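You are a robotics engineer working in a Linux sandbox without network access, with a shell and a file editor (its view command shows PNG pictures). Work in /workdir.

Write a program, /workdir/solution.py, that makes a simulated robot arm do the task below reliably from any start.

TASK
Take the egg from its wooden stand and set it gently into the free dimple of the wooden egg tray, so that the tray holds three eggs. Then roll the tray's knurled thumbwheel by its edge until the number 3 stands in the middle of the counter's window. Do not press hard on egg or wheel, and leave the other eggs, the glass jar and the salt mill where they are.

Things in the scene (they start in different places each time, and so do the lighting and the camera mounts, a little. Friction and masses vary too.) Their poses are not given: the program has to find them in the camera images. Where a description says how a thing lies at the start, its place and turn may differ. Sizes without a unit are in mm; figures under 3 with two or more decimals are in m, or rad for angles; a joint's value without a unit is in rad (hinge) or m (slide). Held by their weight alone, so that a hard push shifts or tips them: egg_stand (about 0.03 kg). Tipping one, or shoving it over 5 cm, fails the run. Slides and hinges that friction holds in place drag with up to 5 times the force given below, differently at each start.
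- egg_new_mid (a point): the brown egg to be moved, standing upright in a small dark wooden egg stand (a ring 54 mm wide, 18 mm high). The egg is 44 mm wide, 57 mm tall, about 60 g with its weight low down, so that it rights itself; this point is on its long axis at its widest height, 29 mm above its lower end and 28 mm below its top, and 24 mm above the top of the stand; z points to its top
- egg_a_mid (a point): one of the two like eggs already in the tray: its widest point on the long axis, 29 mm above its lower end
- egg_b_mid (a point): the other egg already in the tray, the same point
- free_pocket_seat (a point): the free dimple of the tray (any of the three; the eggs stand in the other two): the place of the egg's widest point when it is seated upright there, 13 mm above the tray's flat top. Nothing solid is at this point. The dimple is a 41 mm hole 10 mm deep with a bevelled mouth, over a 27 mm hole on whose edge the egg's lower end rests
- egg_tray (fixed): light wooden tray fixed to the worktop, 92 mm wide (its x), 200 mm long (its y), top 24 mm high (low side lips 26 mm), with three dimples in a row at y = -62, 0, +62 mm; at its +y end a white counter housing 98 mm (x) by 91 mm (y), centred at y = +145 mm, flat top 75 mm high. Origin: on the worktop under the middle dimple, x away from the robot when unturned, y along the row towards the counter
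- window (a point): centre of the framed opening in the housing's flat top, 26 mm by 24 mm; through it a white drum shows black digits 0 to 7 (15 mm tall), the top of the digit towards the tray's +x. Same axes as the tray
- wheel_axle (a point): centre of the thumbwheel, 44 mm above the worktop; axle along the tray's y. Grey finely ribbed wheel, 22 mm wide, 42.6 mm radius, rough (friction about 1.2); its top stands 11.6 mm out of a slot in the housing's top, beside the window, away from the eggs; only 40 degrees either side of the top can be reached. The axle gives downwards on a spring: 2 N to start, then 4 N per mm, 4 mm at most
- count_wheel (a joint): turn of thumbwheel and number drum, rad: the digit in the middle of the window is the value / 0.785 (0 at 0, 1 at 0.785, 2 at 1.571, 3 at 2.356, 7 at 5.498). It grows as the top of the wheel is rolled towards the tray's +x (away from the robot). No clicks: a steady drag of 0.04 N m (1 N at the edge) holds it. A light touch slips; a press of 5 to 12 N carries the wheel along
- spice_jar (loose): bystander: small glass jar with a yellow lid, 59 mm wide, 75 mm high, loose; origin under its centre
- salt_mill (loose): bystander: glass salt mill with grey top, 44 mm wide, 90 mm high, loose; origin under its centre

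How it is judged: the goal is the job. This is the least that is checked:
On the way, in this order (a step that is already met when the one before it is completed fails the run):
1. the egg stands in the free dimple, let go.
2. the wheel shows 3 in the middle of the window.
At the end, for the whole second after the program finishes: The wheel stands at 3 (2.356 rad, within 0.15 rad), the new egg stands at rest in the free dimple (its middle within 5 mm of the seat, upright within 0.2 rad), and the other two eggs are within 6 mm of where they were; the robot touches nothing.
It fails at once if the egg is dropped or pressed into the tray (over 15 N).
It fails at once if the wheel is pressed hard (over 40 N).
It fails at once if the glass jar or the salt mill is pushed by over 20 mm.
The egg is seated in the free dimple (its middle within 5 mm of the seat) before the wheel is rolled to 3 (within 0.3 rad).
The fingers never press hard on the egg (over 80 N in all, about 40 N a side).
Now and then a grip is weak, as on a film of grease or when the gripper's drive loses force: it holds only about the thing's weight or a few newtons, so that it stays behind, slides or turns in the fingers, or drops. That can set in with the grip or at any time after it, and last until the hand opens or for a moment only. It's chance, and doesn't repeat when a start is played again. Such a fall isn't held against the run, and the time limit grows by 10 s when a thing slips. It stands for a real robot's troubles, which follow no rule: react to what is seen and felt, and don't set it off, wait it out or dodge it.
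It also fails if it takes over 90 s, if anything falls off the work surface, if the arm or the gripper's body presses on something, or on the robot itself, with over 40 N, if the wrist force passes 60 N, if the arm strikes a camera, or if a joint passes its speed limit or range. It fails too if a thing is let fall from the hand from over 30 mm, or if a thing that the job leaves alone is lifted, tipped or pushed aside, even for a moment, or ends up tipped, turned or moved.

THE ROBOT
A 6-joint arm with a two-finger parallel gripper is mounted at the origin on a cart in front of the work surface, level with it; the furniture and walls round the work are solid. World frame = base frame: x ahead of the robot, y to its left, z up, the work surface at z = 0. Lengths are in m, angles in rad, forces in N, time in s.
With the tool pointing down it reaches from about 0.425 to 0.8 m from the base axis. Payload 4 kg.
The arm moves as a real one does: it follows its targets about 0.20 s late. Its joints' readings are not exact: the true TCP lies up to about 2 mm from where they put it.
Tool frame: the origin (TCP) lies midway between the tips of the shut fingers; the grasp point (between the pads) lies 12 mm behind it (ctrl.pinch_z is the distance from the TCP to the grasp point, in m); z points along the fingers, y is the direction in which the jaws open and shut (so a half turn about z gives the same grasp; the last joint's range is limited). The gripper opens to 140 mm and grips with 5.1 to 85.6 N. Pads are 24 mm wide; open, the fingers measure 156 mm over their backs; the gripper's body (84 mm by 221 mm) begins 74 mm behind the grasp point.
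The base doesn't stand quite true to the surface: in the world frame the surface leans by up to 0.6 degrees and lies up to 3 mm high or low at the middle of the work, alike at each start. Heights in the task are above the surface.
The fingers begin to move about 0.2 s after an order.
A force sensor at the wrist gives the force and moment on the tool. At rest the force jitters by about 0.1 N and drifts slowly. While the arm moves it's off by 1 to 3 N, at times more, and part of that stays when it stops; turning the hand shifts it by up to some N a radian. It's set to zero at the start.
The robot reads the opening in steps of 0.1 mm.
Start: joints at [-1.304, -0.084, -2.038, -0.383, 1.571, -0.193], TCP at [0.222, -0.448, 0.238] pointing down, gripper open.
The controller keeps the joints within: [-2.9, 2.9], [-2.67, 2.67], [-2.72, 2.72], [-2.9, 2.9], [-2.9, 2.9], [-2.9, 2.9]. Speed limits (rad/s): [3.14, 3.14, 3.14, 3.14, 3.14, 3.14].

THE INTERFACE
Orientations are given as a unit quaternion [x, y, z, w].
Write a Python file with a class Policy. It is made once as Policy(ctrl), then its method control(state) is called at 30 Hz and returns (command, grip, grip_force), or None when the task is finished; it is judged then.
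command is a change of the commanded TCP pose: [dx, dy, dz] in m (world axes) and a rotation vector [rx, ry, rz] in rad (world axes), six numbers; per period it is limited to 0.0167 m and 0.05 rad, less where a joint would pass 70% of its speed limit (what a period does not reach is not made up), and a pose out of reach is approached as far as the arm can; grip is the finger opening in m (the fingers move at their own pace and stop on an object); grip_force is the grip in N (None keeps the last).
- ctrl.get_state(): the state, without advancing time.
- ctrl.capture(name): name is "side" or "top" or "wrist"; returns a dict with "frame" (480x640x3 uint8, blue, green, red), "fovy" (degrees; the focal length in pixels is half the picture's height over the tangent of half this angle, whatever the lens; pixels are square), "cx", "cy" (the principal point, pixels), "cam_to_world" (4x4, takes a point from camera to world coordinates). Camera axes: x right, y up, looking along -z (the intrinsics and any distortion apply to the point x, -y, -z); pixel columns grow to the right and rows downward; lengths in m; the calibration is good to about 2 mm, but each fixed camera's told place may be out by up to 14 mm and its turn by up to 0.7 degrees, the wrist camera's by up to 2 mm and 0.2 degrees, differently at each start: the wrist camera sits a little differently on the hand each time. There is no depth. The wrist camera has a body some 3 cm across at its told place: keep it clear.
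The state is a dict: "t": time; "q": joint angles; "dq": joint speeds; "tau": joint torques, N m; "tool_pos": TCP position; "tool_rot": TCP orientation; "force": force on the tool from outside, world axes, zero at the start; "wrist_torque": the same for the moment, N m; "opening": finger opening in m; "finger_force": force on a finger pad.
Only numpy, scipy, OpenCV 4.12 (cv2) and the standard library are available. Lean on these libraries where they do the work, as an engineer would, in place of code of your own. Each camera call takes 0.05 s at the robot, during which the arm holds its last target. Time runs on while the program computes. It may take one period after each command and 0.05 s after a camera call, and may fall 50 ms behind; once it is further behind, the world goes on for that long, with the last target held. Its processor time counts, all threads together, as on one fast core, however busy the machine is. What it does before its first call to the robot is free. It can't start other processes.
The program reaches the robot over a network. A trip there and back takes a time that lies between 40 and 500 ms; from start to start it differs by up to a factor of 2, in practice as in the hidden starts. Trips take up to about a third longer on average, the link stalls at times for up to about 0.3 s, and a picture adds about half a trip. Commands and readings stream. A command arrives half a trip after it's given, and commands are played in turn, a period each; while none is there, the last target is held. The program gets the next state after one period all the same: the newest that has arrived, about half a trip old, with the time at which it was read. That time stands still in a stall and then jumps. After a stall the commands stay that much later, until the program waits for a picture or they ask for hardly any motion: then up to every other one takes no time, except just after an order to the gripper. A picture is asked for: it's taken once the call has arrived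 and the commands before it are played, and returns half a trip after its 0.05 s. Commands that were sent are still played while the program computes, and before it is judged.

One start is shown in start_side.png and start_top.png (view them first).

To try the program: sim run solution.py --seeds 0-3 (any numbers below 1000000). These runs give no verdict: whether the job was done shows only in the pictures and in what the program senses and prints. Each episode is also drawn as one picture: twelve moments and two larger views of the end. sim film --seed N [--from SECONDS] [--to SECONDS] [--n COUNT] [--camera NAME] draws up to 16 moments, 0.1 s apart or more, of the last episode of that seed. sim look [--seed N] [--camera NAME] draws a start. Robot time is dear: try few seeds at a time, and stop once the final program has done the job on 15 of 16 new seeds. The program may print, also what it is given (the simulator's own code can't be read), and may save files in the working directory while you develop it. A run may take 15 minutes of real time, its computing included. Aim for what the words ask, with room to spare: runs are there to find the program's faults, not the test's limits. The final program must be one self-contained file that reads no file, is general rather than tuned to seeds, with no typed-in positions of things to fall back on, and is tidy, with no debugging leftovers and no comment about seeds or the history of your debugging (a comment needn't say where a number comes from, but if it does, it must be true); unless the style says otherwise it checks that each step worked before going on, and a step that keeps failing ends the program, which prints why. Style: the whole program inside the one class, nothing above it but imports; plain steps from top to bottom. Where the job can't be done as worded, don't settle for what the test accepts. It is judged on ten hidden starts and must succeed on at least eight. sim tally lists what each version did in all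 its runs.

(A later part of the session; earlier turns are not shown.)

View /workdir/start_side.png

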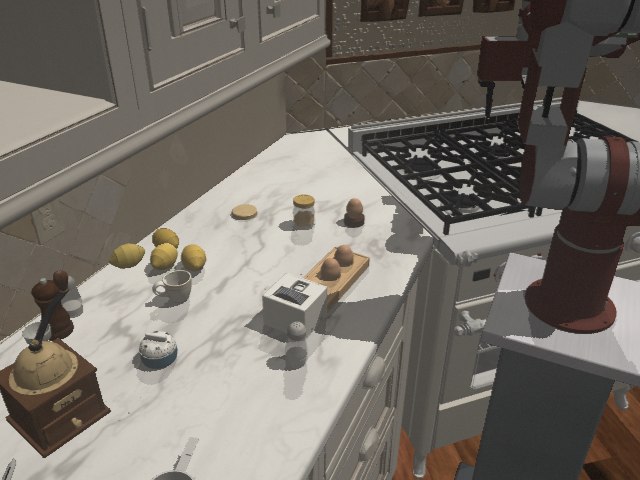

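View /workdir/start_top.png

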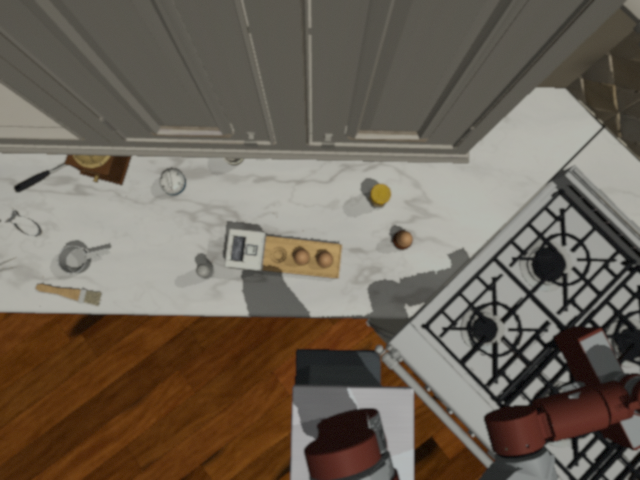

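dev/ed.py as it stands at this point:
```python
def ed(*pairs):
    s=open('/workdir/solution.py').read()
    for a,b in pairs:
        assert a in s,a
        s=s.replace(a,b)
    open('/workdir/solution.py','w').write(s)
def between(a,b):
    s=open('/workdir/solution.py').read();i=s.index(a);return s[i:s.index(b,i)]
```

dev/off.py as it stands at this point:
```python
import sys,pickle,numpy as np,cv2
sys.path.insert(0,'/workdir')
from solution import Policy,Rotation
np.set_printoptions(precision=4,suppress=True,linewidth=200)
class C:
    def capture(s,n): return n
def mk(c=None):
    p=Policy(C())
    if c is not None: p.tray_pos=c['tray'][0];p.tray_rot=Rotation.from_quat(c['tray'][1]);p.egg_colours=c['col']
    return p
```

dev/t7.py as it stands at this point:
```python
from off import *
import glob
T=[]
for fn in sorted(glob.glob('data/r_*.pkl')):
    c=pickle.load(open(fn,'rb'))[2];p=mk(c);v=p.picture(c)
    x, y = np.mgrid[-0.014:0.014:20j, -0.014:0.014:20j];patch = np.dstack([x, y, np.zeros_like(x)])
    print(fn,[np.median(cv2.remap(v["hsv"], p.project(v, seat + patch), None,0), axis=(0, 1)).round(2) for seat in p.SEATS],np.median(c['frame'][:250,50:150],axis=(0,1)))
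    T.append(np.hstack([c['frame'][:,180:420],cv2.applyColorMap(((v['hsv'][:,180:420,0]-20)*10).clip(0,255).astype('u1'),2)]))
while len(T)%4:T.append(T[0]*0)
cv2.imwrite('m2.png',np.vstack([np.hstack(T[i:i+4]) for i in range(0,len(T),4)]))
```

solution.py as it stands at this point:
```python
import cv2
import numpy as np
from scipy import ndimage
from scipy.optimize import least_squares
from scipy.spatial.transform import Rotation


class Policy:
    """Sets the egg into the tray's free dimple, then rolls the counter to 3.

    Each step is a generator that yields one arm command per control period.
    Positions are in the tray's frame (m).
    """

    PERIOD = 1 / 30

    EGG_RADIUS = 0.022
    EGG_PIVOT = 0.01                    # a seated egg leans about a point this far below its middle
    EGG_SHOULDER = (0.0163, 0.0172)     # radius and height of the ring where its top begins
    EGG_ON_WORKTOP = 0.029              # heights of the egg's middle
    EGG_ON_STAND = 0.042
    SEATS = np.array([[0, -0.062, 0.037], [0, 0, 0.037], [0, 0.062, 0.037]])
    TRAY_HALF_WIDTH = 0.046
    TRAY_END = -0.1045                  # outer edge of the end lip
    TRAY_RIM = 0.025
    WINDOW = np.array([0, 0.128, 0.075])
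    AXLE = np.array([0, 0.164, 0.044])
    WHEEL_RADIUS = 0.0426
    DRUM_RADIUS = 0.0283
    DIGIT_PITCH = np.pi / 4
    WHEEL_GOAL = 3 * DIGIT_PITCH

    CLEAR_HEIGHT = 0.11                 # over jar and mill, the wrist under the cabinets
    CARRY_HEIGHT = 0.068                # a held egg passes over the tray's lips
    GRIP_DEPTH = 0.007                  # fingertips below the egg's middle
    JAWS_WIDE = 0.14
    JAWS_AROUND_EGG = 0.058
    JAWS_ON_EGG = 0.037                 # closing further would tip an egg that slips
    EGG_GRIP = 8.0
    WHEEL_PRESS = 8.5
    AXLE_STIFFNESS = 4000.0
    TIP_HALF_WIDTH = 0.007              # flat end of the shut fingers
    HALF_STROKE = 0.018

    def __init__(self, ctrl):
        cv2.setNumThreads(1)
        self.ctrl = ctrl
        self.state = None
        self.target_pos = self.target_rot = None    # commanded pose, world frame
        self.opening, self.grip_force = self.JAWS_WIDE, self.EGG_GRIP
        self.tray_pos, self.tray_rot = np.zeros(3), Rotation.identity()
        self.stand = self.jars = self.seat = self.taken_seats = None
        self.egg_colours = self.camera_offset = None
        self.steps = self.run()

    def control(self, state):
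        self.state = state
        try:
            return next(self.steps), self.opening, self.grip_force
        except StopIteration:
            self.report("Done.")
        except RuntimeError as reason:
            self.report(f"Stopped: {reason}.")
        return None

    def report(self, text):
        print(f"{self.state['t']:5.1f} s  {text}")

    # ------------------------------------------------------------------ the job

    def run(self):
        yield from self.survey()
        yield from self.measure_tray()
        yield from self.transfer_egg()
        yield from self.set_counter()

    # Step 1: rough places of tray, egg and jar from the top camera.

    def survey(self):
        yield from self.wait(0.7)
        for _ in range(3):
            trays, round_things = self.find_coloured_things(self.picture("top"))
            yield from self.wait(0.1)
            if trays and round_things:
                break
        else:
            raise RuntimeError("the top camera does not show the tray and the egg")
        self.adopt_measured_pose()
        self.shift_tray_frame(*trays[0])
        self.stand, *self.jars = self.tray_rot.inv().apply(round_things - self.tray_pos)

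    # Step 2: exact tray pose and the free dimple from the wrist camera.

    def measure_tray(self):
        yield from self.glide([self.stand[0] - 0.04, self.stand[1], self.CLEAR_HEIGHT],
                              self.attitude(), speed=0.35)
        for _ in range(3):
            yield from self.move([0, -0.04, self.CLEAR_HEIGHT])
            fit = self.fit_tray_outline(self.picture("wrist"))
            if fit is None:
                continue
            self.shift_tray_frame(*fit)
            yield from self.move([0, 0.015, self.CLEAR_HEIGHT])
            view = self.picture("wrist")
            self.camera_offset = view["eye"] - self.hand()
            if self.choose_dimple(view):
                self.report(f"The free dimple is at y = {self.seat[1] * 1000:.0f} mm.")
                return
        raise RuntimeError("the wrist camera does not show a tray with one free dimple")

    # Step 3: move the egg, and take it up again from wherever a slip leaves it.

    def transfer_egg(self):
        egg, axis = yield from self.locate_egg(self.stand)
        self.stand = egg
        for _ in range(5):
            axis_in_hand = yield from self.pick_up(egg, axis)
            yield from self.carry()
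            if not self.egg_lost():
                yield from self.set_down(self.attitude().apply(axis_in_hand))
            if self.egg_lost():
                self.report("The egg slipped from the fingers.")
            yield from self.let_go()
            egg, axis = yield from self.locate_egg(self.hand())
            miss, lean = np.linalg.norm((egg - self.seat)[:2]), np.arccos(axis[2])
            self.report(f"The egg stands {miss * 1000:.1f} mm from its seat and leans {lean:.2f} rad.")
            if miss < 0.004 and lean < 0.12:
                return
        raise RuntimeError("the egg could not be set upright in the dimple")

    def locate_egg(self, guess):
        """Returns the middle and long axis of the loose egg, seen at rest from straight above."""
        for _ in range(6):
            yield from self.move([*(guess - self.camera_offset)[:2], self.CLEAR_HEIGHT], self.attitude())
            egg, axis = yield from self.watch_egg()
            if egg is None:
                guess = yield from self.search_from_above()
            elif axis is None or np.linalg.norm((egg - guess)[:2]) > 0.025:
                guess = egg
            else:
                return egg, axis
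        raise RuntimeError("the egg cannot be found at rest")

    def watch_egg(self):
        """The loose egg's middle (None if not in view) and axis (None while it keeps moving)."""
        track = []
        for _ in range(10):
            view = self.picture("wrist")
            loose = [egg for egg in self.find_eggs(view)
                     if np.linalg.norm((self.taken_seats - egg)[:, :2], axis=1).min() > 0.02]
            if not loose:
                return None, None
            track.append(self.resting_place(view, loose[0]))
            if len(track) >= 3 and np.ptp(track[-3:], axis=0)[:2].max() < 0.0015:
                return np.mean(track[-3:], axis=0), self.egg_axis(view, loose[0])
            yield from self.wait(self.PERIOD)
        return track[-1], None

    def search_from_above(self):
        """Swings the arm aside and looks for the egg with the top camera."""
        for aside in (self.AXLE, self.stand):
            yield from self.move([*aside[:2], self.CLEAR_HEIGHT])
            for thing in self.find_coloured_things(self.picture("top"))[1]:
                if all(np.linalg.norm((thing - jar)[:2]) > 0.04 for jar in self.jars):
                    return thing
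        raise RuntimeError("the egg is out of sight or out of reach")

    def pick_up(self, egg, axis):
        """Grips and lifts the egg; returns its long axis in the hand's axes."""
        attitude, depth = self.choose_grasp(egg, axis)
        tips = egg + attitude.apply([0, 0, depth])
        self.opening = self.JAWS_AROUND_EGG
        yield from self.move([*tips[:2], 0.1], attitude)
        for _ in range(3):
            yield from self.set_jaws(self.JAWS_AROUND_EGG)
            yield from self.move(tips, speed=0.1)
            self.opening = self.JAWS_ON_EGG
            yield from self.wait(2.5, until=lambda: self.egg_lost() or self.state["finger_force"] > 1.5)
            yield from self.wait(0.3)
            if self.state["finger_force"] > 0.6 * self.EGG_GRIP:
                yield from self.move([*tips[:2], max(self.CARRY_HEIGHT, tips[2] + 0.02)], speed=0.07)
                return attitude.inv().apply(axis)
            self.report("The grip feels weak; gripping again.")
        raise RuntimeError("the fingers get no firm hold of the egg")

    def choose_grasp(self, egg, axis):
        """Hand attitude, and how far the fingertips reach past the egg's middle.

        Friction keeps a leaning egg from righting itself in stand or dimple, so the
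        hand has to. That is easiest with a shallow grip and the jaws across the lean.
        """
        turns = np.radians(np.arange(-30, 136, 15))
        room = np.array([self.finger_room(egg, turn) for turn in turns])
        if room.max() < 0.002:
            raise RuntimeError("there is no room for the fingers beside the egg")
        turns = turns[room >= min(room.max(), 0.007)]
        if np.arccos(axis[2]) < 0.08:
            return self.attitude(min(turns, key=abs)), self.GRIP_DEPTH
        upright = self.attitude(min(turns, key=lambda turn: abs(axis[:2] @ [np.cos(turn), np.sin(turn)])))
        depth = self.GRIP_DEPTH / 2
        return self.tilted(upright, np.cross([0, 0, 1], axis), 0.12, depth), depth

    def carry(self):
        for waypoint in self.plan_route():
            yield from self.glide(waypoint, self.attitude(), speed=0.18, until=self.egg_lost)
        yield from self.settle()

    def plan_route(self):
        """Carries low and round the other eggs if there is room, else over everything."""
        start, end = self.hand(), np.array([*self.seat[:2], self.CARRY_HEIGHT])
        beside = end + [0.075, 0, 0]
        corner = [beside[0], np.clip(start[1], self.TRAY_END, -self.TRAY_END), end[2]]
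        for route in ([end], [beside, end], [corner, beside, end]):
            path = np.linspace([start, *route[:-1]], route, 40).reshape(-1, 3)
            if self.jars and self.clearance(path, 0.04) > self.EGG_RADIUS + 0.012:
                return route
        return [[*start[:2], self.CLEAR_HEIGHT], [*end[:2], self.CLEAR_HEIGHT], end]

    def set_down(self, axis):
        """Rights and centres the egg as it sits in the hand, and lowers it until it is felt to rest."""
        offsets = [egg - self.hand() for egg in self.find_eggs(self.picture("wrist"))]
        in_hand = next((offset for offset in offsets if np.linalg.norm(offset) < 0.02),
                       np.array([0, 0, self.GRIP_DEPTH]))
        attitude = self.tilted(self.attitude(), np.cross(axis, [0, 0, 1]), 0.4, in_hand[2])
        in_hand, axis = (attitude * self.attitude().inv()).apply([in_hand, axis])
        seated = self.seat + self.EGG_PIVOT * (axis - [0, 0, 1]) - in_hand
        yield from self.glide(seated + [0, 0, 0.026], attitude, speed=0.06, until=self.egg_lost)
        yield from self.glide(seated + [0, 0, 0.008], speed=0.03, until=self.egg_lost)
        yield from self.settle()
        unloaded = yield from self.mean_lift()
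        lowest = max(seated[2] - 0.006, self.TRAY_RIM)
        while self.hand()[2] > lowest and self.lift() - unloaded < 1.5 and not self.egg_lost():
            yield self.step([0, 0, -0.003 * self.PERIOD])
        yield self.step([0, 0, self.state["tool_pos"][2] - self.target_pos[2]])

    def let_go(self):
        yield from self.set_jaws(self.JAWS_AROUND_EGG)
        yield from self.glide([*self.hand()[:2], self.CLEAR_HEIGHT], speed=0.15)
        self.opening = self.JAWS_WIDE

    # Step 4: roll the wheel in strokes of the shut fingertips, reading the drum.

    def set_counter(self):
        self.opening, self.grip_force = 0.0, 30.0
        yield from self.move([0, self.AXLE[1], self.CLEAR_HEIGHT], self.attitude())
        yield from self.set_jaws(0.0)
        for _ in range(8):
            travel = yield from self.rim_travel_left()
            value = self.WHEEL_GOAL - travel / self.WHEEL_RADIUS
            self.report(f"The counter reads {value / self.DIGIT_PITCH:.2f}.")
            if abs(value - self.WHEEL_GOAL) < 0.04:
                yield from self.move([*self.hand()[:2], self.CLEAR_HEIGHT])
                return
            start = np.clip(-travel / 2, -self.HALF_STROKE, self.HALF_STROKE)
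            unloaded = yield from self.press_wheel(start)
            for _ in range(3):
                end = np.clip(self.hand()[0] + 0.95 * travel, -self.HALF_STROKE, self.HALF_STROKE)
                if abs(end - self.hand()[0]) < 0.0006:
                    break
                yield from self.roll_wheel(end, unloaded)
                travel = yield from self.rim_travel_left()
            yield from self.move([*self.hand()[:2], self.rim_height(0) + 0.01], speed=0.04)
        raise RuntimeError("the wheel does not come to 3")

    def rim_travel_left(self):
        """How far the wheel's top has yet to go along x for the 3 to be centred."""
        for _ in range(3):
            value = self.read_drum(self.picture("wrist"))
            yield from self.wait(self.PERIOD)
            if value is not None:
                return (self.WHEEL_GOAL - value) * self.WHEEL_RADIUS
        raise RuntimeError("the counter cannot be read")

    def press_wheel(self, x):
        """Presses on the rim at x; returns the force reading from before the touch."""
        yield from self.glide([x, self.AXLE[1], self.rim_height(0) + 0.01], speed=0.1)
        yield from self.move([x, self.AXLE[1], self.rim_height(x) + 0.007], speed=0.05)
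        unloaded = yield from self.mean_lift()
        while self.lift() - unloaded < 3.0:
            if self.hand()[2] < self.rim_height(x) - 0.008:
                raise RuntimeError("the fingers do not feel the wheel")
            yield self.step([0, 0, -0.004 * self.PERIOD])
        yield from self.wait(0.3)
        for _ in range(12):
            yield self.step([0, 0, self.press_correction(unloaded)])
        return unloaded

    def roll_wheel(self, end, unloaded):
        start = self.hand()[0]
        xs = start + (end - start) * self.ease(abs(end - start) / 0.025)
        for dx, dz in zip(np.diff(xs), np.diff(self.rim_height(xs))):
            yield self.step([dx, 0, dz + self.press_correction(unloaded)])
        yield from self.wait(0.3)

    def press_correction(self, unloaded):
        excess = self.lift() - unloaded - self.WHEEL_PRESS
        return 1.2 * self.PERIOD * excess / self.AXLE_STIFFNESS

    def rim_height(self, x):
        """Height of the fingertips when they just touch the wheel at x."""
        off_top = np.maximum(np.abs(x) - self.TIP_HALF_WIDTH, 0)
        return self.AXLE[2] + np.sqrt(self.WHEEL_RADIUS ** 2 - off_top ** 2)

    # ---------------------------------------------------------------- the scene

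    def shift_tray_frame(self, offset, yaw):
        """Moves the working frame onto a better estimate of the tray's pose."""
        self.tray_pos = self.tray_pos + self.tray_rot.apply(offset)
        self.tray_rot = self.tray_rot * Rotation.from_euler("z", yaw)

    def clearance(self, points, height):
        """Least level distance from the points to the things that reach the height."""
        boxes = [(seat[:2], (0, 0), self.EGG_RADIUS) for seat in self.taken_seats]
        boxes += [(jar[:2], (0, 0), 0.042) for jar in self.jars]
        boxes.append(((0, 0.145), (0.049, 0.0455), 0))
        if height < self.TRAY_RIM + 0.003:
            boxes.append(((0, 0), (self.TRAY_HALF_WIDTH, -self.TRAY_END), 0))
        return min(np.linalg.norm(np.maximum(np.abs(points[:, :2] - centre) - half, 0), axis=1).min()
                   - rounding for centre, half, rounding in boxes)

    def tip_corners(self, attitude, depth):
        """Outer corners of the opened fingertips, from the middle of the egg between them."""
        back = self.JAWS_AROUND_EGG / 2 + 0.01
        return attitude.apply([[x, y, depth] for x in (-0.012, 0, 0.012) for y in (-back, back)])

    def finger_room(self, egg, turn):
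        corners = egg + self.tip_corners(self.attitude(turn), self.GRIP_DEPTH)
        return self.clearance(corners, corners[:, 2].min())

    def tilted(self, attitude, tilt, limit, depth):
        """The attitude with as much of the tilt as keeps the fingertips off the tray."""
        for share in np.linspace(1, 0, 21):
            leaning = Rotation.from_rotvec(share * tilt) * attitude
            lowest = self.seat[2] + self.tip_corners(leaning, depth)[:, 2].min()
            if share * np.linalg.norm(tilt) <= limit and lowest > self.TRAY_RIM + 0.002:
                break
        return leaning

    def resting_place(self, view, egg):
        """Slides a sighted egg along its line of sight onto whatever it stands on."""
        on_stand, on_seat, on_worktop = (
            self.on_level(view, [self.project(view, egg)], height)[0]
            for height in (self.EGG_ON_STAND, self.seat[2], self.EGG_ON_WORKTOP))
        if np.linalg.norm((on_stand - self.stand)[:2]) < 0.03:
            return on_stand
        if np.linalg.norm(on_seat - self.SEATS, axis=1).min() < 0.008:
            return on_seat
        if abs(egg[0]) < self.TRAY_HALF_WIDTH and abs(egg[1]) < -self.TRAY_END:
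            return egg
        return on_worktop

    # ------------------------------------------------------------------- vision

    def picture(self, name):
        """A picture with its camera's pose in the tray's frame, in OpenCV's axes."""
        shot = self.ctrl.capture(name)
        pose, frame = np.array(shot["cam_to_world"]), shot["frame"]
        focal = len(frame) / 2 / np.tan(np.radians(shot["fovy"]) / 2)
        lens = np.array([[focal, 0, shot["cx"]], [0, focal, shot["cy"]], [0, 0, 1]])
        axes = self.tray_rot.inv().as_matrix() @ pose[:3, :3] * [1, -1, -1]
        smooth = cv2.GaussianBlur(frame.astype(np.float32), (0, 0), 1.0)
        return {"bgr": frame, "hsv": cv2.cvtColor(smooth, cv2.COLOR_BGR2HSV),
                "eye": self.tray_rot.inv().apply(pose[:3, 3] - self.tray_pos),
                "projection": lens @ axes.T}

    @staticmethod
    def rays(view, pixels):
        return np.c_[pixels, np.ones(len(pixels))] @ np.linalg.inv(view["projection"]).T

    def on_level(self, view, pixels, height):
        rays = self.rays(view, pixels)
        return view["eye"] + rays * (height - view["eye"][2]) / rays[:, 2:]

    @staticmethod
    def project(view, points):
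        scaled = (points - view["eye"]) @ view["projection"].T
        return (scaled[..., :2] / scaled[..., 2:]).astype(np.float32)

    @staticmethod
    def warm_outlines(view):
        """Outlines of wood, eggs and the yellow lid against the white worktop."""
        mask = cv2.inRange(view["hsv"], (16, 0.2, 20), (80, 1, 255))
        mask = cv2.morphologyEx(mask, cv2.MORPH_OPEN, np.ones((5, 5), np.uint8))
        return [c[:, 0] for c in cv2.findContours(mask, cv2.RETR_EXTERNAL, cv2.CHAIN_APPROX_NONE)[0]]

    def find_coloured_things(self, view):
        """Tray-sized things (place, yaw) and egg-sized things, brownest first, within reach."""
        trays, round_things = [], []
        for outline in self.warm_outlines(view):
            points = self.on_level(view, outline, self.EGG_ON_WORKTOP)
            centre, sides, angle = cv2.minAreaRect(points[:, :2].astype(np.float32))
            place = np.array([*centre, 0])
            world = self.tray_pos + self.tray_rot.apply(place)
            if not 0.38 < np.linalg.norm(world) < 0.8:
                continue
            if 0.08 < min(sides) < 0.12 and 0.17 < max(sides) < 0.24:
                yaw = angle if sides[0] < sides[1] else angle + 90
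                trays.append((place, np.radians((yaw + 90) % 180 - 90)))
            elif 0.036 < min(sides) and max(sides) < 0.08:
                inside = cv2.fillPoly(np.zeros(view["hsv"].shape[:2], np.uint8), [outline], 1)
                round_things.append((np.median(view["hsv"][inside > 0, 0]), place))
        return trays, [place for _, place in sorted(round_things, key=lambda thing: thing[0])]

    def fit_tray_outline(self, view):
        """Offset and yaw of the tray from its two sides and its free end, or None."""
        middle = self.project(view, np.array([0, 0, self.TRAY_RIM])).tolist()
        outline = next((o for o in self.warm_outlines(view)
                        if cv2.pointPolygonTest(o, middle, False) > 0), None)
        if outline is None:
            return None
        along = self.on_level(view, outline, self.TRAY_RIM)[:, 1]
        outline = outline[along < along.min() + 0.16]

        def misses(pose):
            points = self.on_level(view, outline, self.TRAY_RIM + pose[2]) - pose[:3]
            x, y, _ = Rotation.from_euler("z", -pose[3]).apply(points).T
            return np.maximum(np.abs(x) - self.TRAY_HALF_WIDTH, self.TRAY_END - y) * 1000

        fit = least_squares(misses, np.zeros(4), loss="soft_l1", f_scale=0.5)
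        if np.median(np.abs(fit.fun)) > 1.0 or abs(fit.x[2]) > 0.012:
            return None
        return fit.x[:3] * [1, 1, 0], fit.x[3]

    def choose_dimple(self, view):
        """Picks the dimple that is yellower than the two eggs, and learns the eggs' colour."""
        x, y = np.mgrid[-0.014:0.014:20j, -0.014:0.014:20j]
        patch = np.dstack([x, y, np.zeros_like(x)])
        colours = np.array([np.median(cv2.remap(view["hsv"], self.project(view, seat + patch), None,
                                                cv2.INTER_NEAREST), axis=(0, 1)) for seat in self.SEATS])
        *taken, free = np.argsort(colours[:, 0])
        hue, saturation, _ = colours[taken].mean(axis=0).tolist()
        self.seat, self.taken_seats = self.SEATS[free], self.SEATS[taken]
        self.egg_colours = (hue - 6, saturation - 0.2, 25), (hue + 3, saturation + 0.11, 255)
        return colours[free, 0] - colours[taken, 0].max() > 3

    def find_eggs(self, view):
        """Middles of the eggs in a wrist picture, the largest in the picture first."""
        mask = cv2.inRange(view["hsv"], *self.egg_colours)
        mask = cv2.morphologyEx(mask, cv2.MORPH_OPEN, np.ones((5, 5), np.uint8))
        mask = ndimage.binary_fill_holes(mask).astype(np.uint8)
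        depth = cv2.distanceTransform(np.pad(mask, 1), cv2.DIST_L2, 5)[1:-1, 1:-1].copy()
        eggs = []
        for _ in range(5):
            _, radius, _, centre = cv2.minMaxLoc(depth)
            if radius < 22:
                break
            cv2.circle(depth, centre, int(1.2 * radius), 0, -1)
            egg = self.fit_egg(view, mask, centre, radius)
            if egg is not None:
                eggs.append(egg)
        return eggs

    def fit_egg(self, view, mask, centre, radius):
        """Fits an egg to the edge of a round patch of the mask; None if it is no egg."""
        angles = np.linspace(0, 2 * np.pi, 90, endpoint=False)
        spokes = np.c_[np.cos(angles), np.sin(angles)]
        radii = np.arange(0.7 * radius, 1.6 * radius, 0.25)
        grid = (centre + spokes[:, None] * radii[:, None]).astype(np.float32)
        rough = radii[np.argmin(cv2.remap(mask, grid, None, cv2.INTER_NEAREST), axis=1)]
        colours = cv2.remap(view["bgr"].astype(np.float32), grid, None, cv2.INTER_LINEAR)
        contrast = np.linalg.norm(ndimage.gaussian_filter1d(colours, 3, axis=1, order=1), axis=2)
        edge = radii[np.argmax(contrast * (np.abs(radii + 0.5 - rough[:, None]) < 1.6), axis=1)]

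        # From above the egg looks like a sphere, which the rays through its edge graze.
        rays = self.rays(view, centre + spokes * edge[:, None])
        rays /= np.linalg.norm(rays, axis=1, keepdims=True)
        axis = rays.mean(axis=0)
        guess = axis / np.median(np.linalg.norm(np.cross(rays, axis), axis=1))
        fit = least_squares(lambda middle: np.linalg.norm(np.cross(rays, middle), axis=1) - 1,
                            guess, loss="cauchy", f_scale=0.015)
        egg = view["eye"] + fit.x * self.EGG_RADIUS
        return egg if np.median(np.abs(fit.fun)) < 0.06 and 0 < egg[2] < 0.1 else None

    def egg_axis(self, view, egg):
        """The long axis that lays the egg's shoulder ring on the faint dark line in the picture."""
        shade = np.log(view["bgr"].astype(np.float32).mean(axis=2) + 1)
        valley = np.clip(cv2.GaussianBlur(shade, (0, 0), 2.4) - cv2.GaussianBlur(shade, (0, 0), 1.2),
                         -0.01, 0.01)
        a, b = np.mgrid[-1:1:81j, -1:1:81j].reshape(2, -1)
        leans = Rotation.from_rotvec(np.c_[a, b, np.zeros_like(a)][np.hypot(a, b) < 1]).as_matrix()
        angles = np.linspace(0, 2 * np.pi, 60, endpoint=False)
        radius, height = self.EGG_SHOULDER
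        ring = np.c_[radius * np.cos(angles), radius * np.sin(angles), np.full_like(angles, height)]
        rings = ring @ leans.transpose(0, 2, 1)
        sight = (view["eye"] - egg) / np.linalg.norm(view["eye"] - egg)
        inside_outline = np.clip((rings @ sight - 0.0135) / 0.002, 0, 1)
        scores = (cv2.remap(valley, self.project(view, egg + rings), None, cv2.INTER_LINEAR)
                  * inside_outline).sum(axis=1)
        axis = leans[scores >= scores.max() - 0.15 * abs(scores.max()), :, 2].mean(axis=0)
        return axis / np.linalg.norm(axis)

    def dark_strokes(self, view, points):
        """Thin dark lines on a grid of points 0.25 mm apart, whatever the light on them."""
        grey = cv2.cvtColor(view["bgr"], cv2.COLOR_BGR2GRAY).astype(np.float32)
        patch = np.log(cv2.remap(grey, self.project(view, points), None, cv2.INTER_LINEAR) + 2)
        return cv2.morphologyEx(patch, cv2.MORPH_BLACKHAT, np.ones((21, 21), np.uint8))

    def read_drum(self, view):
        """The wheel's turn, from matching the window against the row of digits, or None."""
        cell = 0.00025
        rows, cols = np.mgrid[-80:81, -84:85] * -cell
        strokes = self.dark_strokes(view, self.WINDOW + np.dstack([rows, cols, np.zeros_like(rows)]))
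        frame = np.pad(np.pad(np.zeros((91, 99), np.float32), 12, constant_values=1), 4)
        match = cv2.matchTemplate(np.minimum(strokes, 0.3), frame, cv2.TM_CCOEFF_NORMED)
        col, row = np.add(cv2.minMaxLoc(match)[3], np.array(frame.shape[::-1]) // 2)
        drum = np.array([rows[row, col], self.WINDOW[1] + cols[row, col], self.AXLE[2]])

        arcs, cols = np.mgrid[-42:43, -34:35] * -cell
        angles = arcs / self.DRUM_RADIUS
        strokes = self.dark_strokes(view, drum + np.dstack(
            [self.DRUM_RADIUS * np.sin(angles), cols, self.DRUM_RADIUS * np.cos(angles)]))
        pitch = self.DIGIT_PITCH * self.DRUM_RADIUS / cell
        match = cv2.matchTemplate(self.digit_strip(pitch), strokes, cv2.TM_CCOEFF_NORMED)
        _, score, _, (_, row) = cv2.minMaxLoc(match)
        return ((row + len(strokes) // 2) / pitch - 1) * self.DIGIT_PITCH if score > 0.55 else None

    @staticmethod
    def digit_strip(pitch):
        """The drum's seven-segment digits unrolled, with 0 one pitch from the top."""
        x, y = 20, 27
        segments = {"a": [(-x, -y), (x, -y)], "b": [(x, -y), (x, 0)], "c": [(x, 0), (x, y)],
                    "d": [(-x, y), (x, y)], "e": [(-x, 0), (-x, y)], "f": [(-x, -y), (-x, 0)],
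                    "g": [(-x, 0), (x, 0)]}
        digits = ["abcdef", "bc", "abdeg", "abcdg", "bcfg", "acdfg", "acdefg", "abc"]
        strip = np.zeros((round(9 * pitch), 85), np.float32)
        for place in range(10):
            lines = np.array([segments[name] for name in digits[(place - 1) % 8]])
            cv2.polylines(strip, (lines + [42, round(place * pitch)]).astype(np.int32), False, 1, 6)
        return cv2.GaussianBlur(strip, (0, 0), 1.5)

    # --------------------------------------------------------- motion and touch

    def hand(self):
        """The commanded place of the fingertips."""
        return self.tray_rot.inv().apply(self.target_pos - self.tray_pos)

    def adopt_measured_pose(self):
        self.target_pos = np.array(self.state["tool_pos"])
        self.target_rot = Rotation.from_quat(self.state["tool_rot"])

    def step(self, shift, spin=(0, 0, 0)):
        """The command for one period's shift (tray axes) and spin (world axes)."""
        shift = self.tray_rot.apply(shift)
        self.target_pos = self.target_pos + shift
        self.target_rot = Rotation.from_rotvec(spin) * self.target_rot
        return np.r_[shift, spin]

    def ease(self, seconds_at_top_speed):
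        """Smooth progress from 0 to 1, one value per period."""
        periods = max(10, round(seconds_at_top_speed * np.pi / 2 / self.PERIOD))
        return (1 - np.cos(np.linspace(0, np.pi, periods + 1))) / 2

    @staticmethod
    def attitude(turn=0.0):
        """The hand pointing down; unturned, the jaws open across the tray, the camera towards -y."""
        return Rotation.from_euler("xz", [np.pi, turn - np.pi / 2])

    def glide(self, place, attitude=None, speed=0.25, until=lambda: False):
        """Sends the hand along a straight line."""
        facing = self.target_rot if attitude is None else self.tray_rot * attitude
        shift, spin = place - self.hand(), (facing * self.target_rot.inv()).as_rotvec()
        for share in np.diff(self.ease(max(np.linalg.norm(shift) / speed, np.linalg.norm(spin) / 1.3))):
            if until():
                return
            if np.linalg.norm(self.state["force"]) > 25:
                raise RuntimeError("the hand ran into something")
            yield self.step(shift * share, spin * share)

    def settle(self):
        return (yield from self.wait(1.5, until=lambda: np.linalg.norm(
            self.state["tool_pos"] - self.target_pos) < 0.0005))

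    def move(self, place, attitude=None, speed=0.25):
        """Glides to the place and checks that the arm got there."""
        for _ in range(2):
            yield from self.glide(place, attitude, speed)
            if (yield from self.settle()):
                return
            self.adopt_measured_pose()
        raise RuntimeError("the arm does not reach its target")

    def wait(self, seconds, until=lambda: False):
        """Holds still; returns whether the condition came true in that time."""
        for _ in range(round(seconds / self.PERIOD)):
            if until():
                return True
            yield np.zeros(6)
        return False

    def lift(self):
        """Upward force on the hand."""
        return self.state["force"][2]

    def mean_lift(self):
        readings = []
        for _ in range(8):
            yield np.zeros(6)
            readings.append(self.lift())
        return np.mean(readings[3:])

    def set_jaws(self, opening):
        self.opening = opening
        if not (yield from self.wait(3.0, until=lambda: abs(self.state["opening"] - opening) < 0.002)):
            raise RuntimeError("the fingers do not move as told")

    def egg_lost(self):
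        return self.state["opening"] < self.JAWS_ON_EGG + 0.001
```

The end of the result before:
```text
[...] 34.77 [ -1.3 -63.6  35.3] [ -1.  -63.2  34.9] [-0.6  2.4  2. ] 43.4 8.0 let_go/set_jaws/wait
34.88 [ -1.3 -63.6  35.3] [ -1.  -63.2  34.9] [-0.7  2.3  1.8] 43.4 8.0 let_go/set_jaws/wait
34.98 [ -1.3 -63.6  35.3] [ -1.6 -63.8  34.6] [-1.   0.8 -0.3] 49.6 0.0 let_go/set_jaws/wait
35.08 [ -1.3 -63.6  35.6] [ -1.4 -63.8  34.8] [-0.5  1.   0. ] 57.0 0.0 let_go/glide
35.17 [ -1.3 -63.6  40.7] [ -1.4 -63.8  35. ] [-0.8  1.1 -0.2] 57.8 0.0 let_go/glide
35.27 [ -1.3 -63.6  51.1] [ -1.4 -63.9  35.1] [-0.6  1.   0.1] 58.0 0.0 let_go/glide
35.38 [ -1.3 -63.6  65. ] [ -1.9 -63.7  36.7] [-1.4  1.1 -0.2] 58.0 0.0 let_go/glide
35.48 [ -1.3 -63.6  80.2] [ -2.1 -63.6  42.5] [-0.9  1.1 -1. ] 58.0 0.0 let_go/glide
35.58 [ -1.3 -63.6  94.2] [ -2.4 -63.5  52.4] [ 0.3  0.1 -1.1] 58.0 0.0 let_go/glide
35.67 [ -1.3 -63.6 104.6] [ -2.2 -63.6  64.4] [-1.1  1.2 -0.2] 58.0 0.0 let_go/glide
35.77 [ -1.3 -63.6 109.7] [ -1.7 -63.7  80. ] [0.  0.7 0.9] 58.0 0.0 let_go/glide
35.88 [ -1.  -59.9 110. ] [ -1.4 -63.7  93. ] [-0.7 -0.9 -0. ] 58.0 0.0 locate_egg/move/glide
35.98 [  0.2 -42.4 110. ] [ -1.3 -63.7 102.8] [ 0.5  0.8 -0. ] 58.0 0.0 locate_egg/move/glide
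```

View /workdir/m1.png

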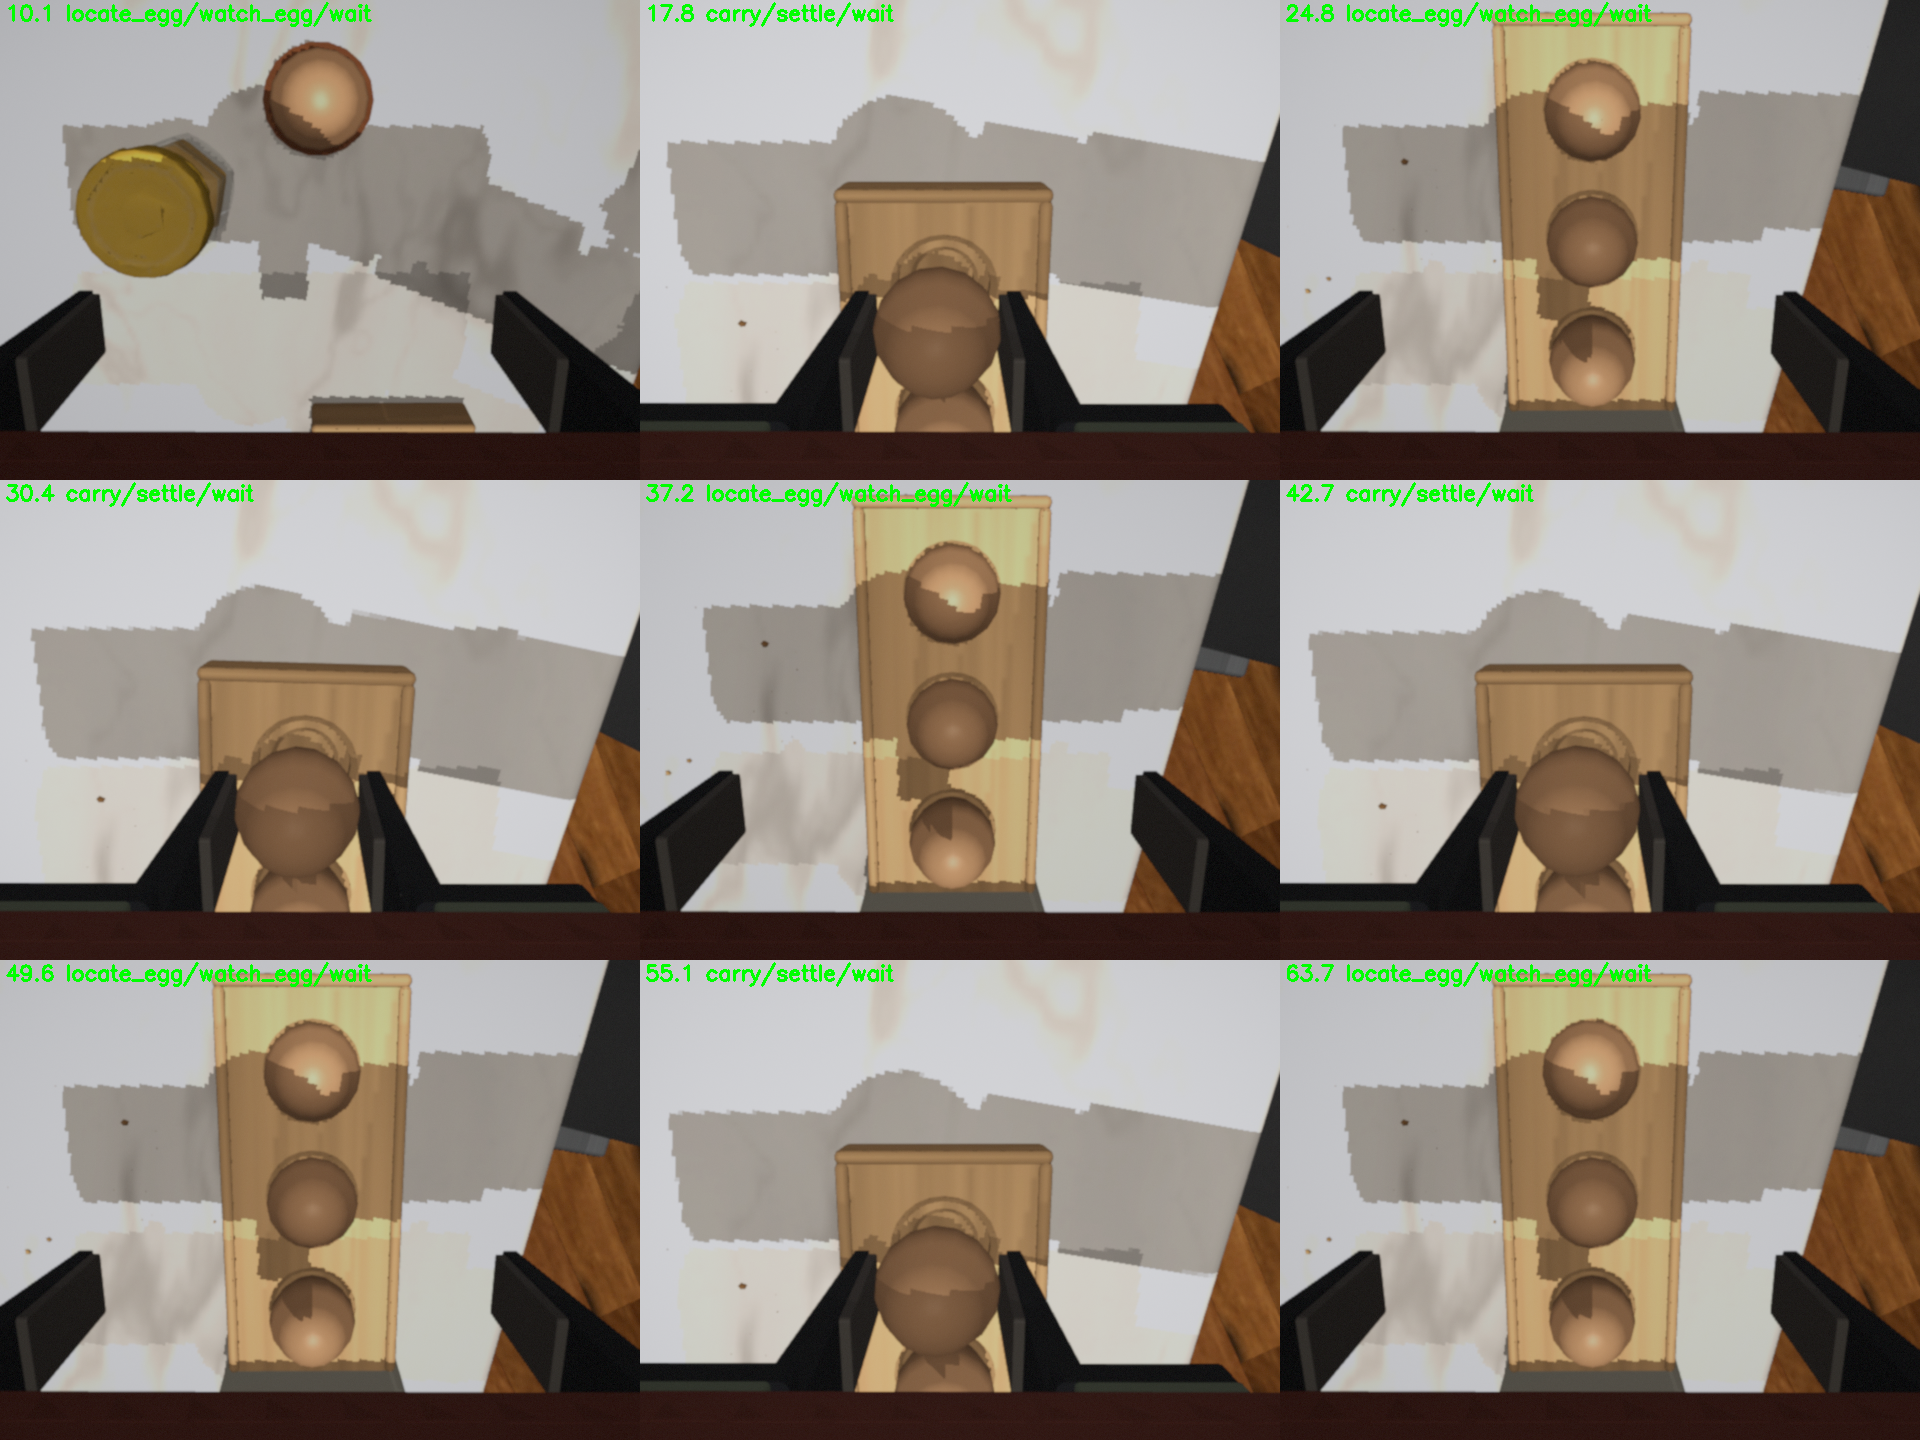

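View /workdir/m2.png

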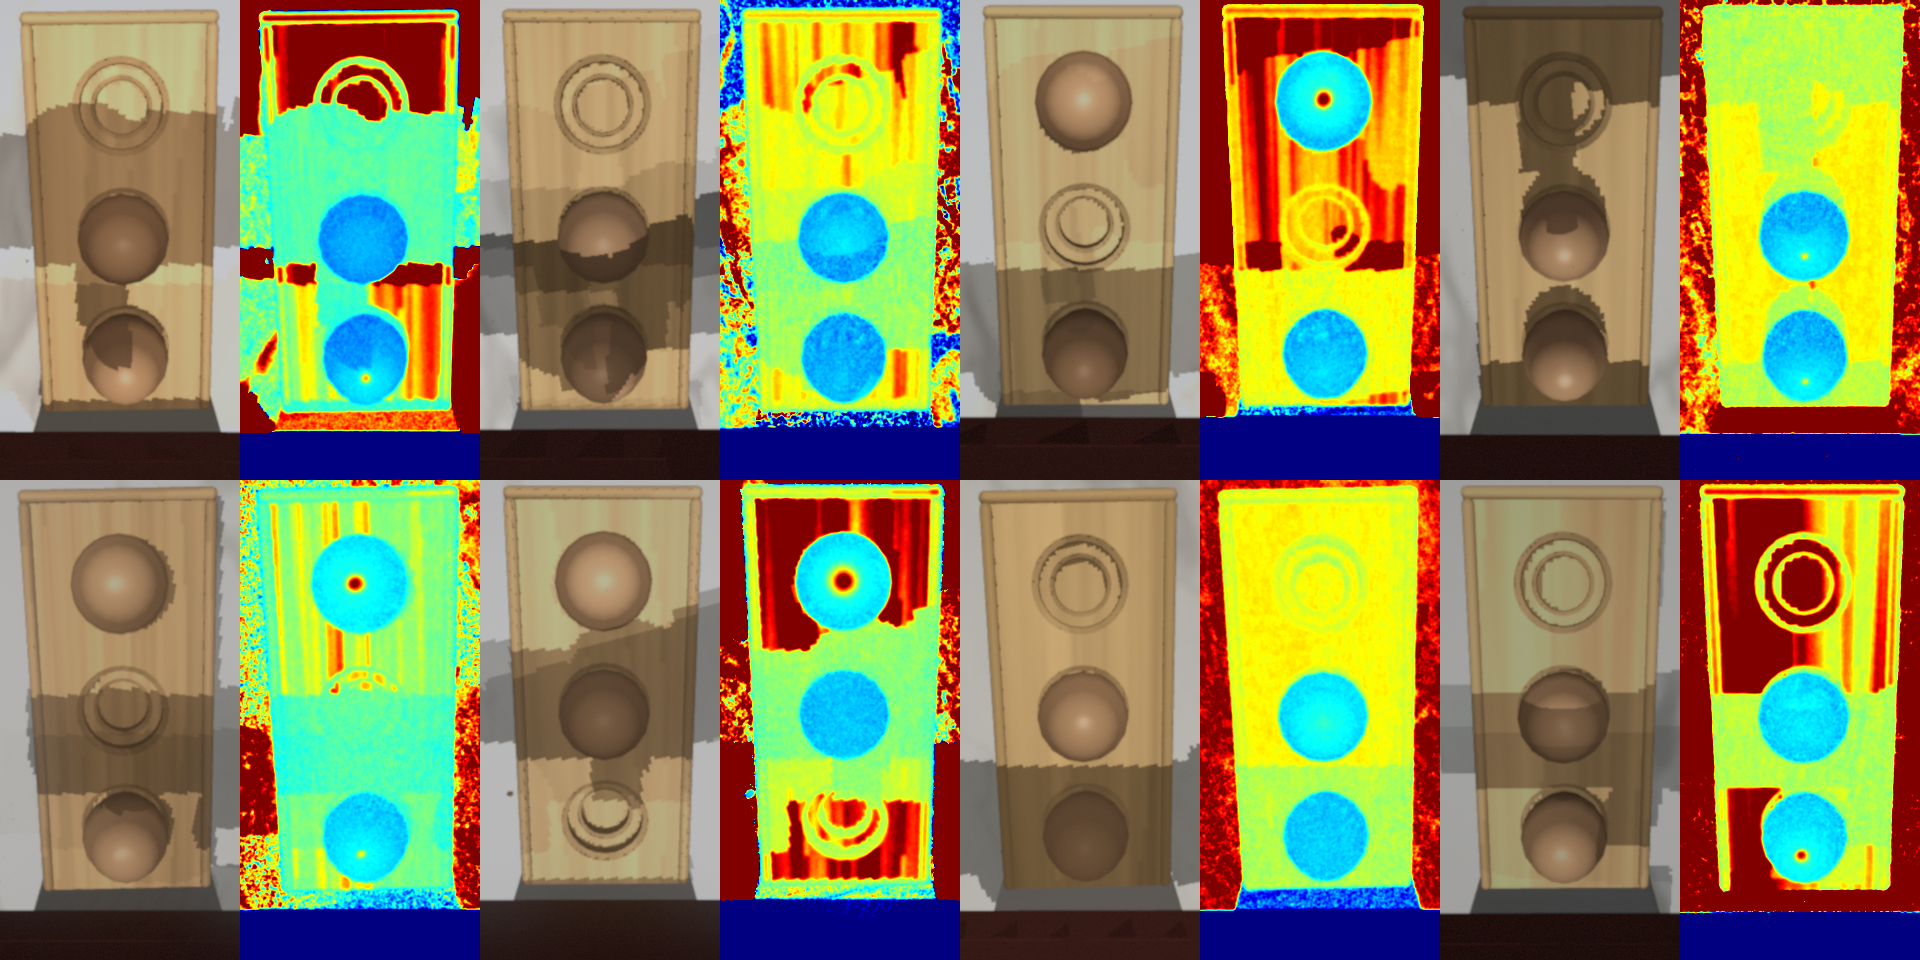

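```bash
cd /workdir; cat > dev/e5.py <<'E'
from ed import *
ed((between('            if self.choose_dimple(view):','    # Step 3'),'''            if self.choose_dimple(view):
                break
        else:
            raise RuntimeError("the wrist camera does not show a tray with one free dimple")
        yield from self.look_down_on(self.seat)
        self.seat = self.dimple_centre(self.picture("wrist"))
        self.report(f"The free dimple is at y = {self.seat[1] * 1000:.0f} mm.")

    def look_down_on(self, place):
        yield from self.move([*(place - self.camera_offset)[:2], self.CLEAR_HEIGHT], self.attitude())

'''),
('self.move([*(guess - self.camera_offset)[:2], self.CLEAR_HEIGHT], self.attitude())','self.look_down_on(guess)'),
(between('        x, y = np.mgrid[-0.014','    def find_eggs'),'''        def colours_at(points):
            return cv2.remap(view["hsv"], self.project(view, points), None, cv2.INTER_NEAREST).reshape(-1, 3)

        discs = np.array([colours_at(seat + self.rings(np.linspace(0.01, 0.019, 10))) for seat in self.SEATS])
        hues = np.percentile(discs[..., 0], 35, axis=1)
        *taken, free = np.argsort(hues)
        wood = np.vstack([colours_at(seat + self.rings([0.03, 0.033])) for seat in self.SEATS])
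        hue, saturation = float(hues[taken].mean()), float(np.median(discs[taken, :, 1]))
        margin = float(np.clip(0.6 * (np.percentile(wood[:, 0], 15) - hue), 1, 3))
        self.seat, self.taken_seats = self.SEATS[free], self.SEATS[taken]
        self.egg_colours = (hue - 6, saturation - 0.2, 25), (hue + margin, saturation + 0.1, 255)
        return hues[free] - hues[taken].max() > 1

    def dimple_centre(self, view):
        """The seat at the common centre of the dimple's circular edges, seen from straight above."""
        shifts = np.mgrid[-0.003:0.003:25j, -0.003:0.003:25j, 0:1].reshape(3, -1).T
        rings = self.rings(np.arange(0.011, 0.026, 0.0004)) + [*self.seat[:2], self.TRAY_RIM - 0.005]
        shade = self.shade(view)

        def sharpness(shift):
            polar = cv2.remap(shade, self.project(view, rings + shift), None, cv2.INTER_LINEAR)
            return np.minimum(np.abs(np.diff(polar, axis=0)), 0.04).mean(axis=1).var()

        return self.seat + max(shifts, key=sharpness)

'''),
('''    @staticmethod
    def warm_outlines''','''    @staticmethod
    def shade(view):
        """Log brightness, in which an edge is as strong in shadow as in light."""
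        return np.log(view["bgr"].mean(axis=2, dtype=np.float32) + 2)

    @staticmethod
    def rings(radii):
        """Points on level circles about the origin, one row for each radius."""
        angles = np.linspace(0, 2 * np.pi, 72, endpoint=False)
        return np.multiply.outer(radii, np.c_[np.cos(angles), np.sin(angles), np.zeros_like(angles)])

    @staticmethod
    def warm_outlines'''),
('np.log(view["bgr"].astype(np.float32).mean(axis=2) + 1)','self.shade(view)'),
(between('        angles = np.linspace(0, 2 * np.pi, 60','        sight ='),'''        radius, height = self.EGG_SHOULDER
        rings = (self.rings(radius) + [0, 0, height]) @ leans.transpose(0, 2, 1)
'''),
(between('        angles = np.linspace(0, 2 * np.pi, 90','        radii = np.arange(0.7'),'        spokes = self.rings(1.0)[:, :2]\n'),
(between('        grey = cv2.cvtColor','        return cv2.morphologyEx(patch'),'        patch = cv2.remap(self.shade(view), self.project(view, points), None, cv2.INTER_LINEAR)\n'),
('frame.astype(np.float32), (0, 0), 1.0','frame.astype(np.float32), (0, 0), 1.0'),
(between('    def settle','    def move'),'''    def settle(self):
        def arrived():
            twist = Rotation.from_quat(self.state["tool_rot"]) * self.target_rot.inv()
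            gap = self.state["tool_pos"] - self.target_pos
            return np.linalg.norm(gap) < 0.0005 and twist.magnitude() < 0.003

        return (yield from self.wait(2.0, until=arrived))

'''),
(between('        self.stand = egg','        raise RuntimeError("the egg could not'),'''        self.stand, aim = egg, self.seat
        for _ in range(5):
            axis_in_hand = yield from self.pick_up(egg, axis)
            yield from self.carry()
            if not self.egg_lost():
                axis = yield from self.set_down(aim, self.attitude().apply(axis_in_hand))
            slipped, axis_as_set = self.egg_lost(), axis
            if slipped:
                self.report("The egg slipped from the fingers.")
            yield from self.let_go()
            egg, axis = yield from self.locate_egg(self.hand())
            miss, lean = np.linalg.norm((egg - self.seat)[:2]), np.arccos(axis[2])
            self.report(f"The egg stands {miss * 1000:.1f} mm from its seat and leans {lean:.2f} rad.")
            if miss < 0.003 and lean < 0.12:
                return
            if not slipped:
                # An egg set down off centre rolls into the seat, and leans the way it rolled.
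                aim = aim + np.clip(self.EGG_PIVOT * (axis - axis_as_set), -0.0015, 0.0015) * [1, 1, 0]
'''),
('def set_down(self, axis)','def set_down(self, aim, axis)'),('seated = self.seat + self','seated = aim + self'),
('''"""Rights and centres the egg as it sits in the hand, and lowers it until it is felt to rest."""''','''"""Rights and centres the held egg and lowers it until it is felt to rest; returns its axis."""'''),
('''self.target_pos[2]])
''','''self.target_pos[2]])
        return axis
'''),
)
E
python3 dev/e5.py
cat > dev/t8.py <<'E'
from off import *
import glob,time
for fn in sorted(glob.glob('data/r_*.pkl')):
    S=pickle.load(open(fn,'rb'));c=S[2];p=mk(c);v=p.picture(c);t=time.time()
    print(fn,p.choose_dimple(v),np.round(p.egg_colours,2).tolist(),p.dimple_centre(v)*1000,round(time.time()-t,2),'refit',p.fit_tray_outline(v))
    print('   ',[(e*1000).round(1).tolist() for e in p.find_eggs(v)]);col=p.egg_colours
    o=[]
    for c in S[3:]:
        p=mk(c);p.egg_colours=col;v=p.picture(c)
        if 'locate_egg/move' in c['tag'] or 'carry' in c['tag']: print('      ',c['tag'][:12],[((e*1000).round(1).tolist(),p.egg_axis(v,e)[:2].round(2).tolist()) for e in p.find_eggs(v)[:1]])
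        elif v['eye'][1]>.08: o.append(p.read_drum(v))
    print('      ',np.array(o)/.785)
E
python3 dev/t8.py
```

```text
data/r_46_16.pkl True [[20.99, 0.29, 25.0], [29.69, 0.59, 255.0]] [  0.25 -60.5   37.  ] 0.11 refit (array([ 0.0005,  0.0011, -0.    ]), np.float64(-0.0011903492969058437))
    [[0.3, 2.2, 35.4], [0.3, 64.4, 37.5]]
       9.9 locate_e [([41.0, -278.6, 36.4], [-0.01, -0.01])]
       17.8 carry/s [([1.2, -61.6, 74.5], [-0.01, 0.01])]
       24.6 locate_ [([0.0, -59.4, 37.5], [-0.04, 0.14])]
       30.4 carry/s [([1.3, -60.3, 71.7], [0.01, 0.04])]
       37.0 locate_ [([0.2, -59.6, 38.0], [-0.0, 0.13])]
       42.7 carry/s [([1.3, -61.0, 71.3], [0.01, 0.04])]
       49.4 locate_ [([0.2, -59.5, 37.5], [-0.01, 0.12])]
       55.1 carry/s [([1.3, -61.1, 72.0], [0.04, 0.02])]
       63.5 locate_ [([0.7, -60.4, 36.8], [0.06, 0.02])]
       [0.8788 2.0042 1.9929 2.9832 2.9832]
data/r_48_15.pkl True [[21.51, 0.25, 25.0], [30.51, 0.55, 255.0]] [  0.5  -61.25  37.  ] 0.11 refit (array([ 0.0006,  0.0002, -0.    ]), np.float64(-0.0005380293308172848))
    [[0.5, 0.8, 37.9], [0.6, 63.5, 38.1]]
       9.6 locate_e [([61.4, -228.4, 33.5], [-0.01, 0.01])]
       17.4 carry/s [([1.2, -61.3, 74.7], [-0.04, -0.19])]
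       24.7 locate_ [([0.3, -61.4, 36.7], [-0.02, 0.02])]
       [1.2952 2.4318 2.4205 2.9832 2.9719]
data/r_49_13.pkl True [[22.47, 0.26, 25.0], [31.47, 0.56, 255.0]] [ 0.25 -0.5  37.  ] 0.07 refit (array([ 0.0003,  0.0001, -0.    ]), np.float64(0.0008317524763300433))
    [[0.2, -61.6, 35.1], [0.1, 63.5, 36.9]]
       9.8 locate_e [([20.6, -256.0, 40.7], [-0.01, -0.06])]
       18.4 locate_ [([23.7, -256.0, 34.5], [0.22, -0.01])]
       27.6 carry/s [([0.2, 0.2, 73.6], [0.25, 0.01])]
       34.6 locate_ [([2.4, 1.1, 34.3], [0.2, 0.04])]
       41.0 carry/s [([0.1, 0.7, 69.5], [0.21, 0.01])]
       48.2 locate_ [([2.3, 1.3, 34.5], [0.18, 0.06])]
       [1.0251 2.1392 2.1167 2.9832 2.9607]
data/r_49_15.pkl True [[21.87, 0.26, 25.0], [30.87, 0.56, 255.0]] [  0.5 -61.   37. ] 0.12 refit (array([ 0.0005,  0.0003, -0.    ]), np.float64(0.0001259402745196785))
    [[0.3, 1.8, 35.0], [0.2, 63.9, 37.5]]
       11.8 locate_ [([143.7, -365.3, 39.6], [-0.01, -0.03])]
       20.7 carry/s [([0.3, -61.2, 73.5], [-0.01, -0.0])]
       28.2 locate_ [([-0.5, -59.3, 35.4], [-0.03, 0.06])]
       [1.4752 2.6118 2.6006 2.9945 2.9945]
data/r_49_7.pkl True [[22.95, 0.23, 25.0], [30.48, 0.53, 255.0]] [ 0.5  -0.25 37.  ] 0.1 refit (array([ 0.0006, -0.0001, -0.    ]), np.float64(-0.0003927964883748328))
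    [[0.2, -61.6, 38.3], [0.3, 62.3, 40.1]]
       []
data/r_50_10.pkl True [[22.63, 0.24, 25.0], [31.28, 0.54, 255.0]] [ 0.25 60.5  37.  ] 0.1 refit (array([ 0.0003, -0.0001, -0.    ]), np.float64(0.00027542309728762214))
    [[0.1, -61.6, 33.7], [0.1, 1.1, 34.6]]
       11.2 locate_ [([187.2, -368.2, 34.1], [-0.01, -0.04])]
       22.0 carry/s [([0.8, 61.4, 73.8], [-0.01, -0.01])]
       29.6 locate_ [([1.3, 62.7, 35.8], [0.0, 0.01])]
       [1.1714 2.2967 2.2967 2.9719 2.9945 2.9945]
data/r_50_6.pkl True [[22.7, 0.26, 25.0], [31.7, 0.56, 255.0]] [  0.5 -61.5  37. ] 0.11 refit (array([ 0.0005, -0.0001, -0.    ]), np.float64(-0.000405220048079653))
    [[0.3, 1.1, 34.8], [0.2, 63.2, 37.2]]
       9.0 locate_e [([-21.3, -214.2, 36.2], [-0.01, -0.0])]
       16.6 carry/s [([1.9, -61.4, 72.7], [-0.01, 0.01])]
       24.1 locate_ [([0.1, -61.4, 36.6], [-0.05, 0.02])]
       [0.8113 1.9366 1.9366 2.9832 2.9832]
data/r_57_-3.pkl True [[22.75, 0.25, 25.0], [31.75, 0.55, 255.0]] [  0.5  -60.75  37.  ] 0.11 refit (array([0.0006, 0.0006, 0.    ]), np.float64(7.937306543534818e-05))
    [[0.3, 1.7, 38.2], [0.3, 64.2, 39.0]]
       9.0 locate_e [([-7.2, -188.1, 42.2], [0.0, -0.04])]
       16.2 carry/s [([-0.1, -62.4, 75.9], [-0.01, -0.01])]
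       24.2 locate_ [([-0.2, -60.7, 37.7], [0.0, 0.03])]
       [1.5315 2.6906 2.6231 3.017  2.9945]
```

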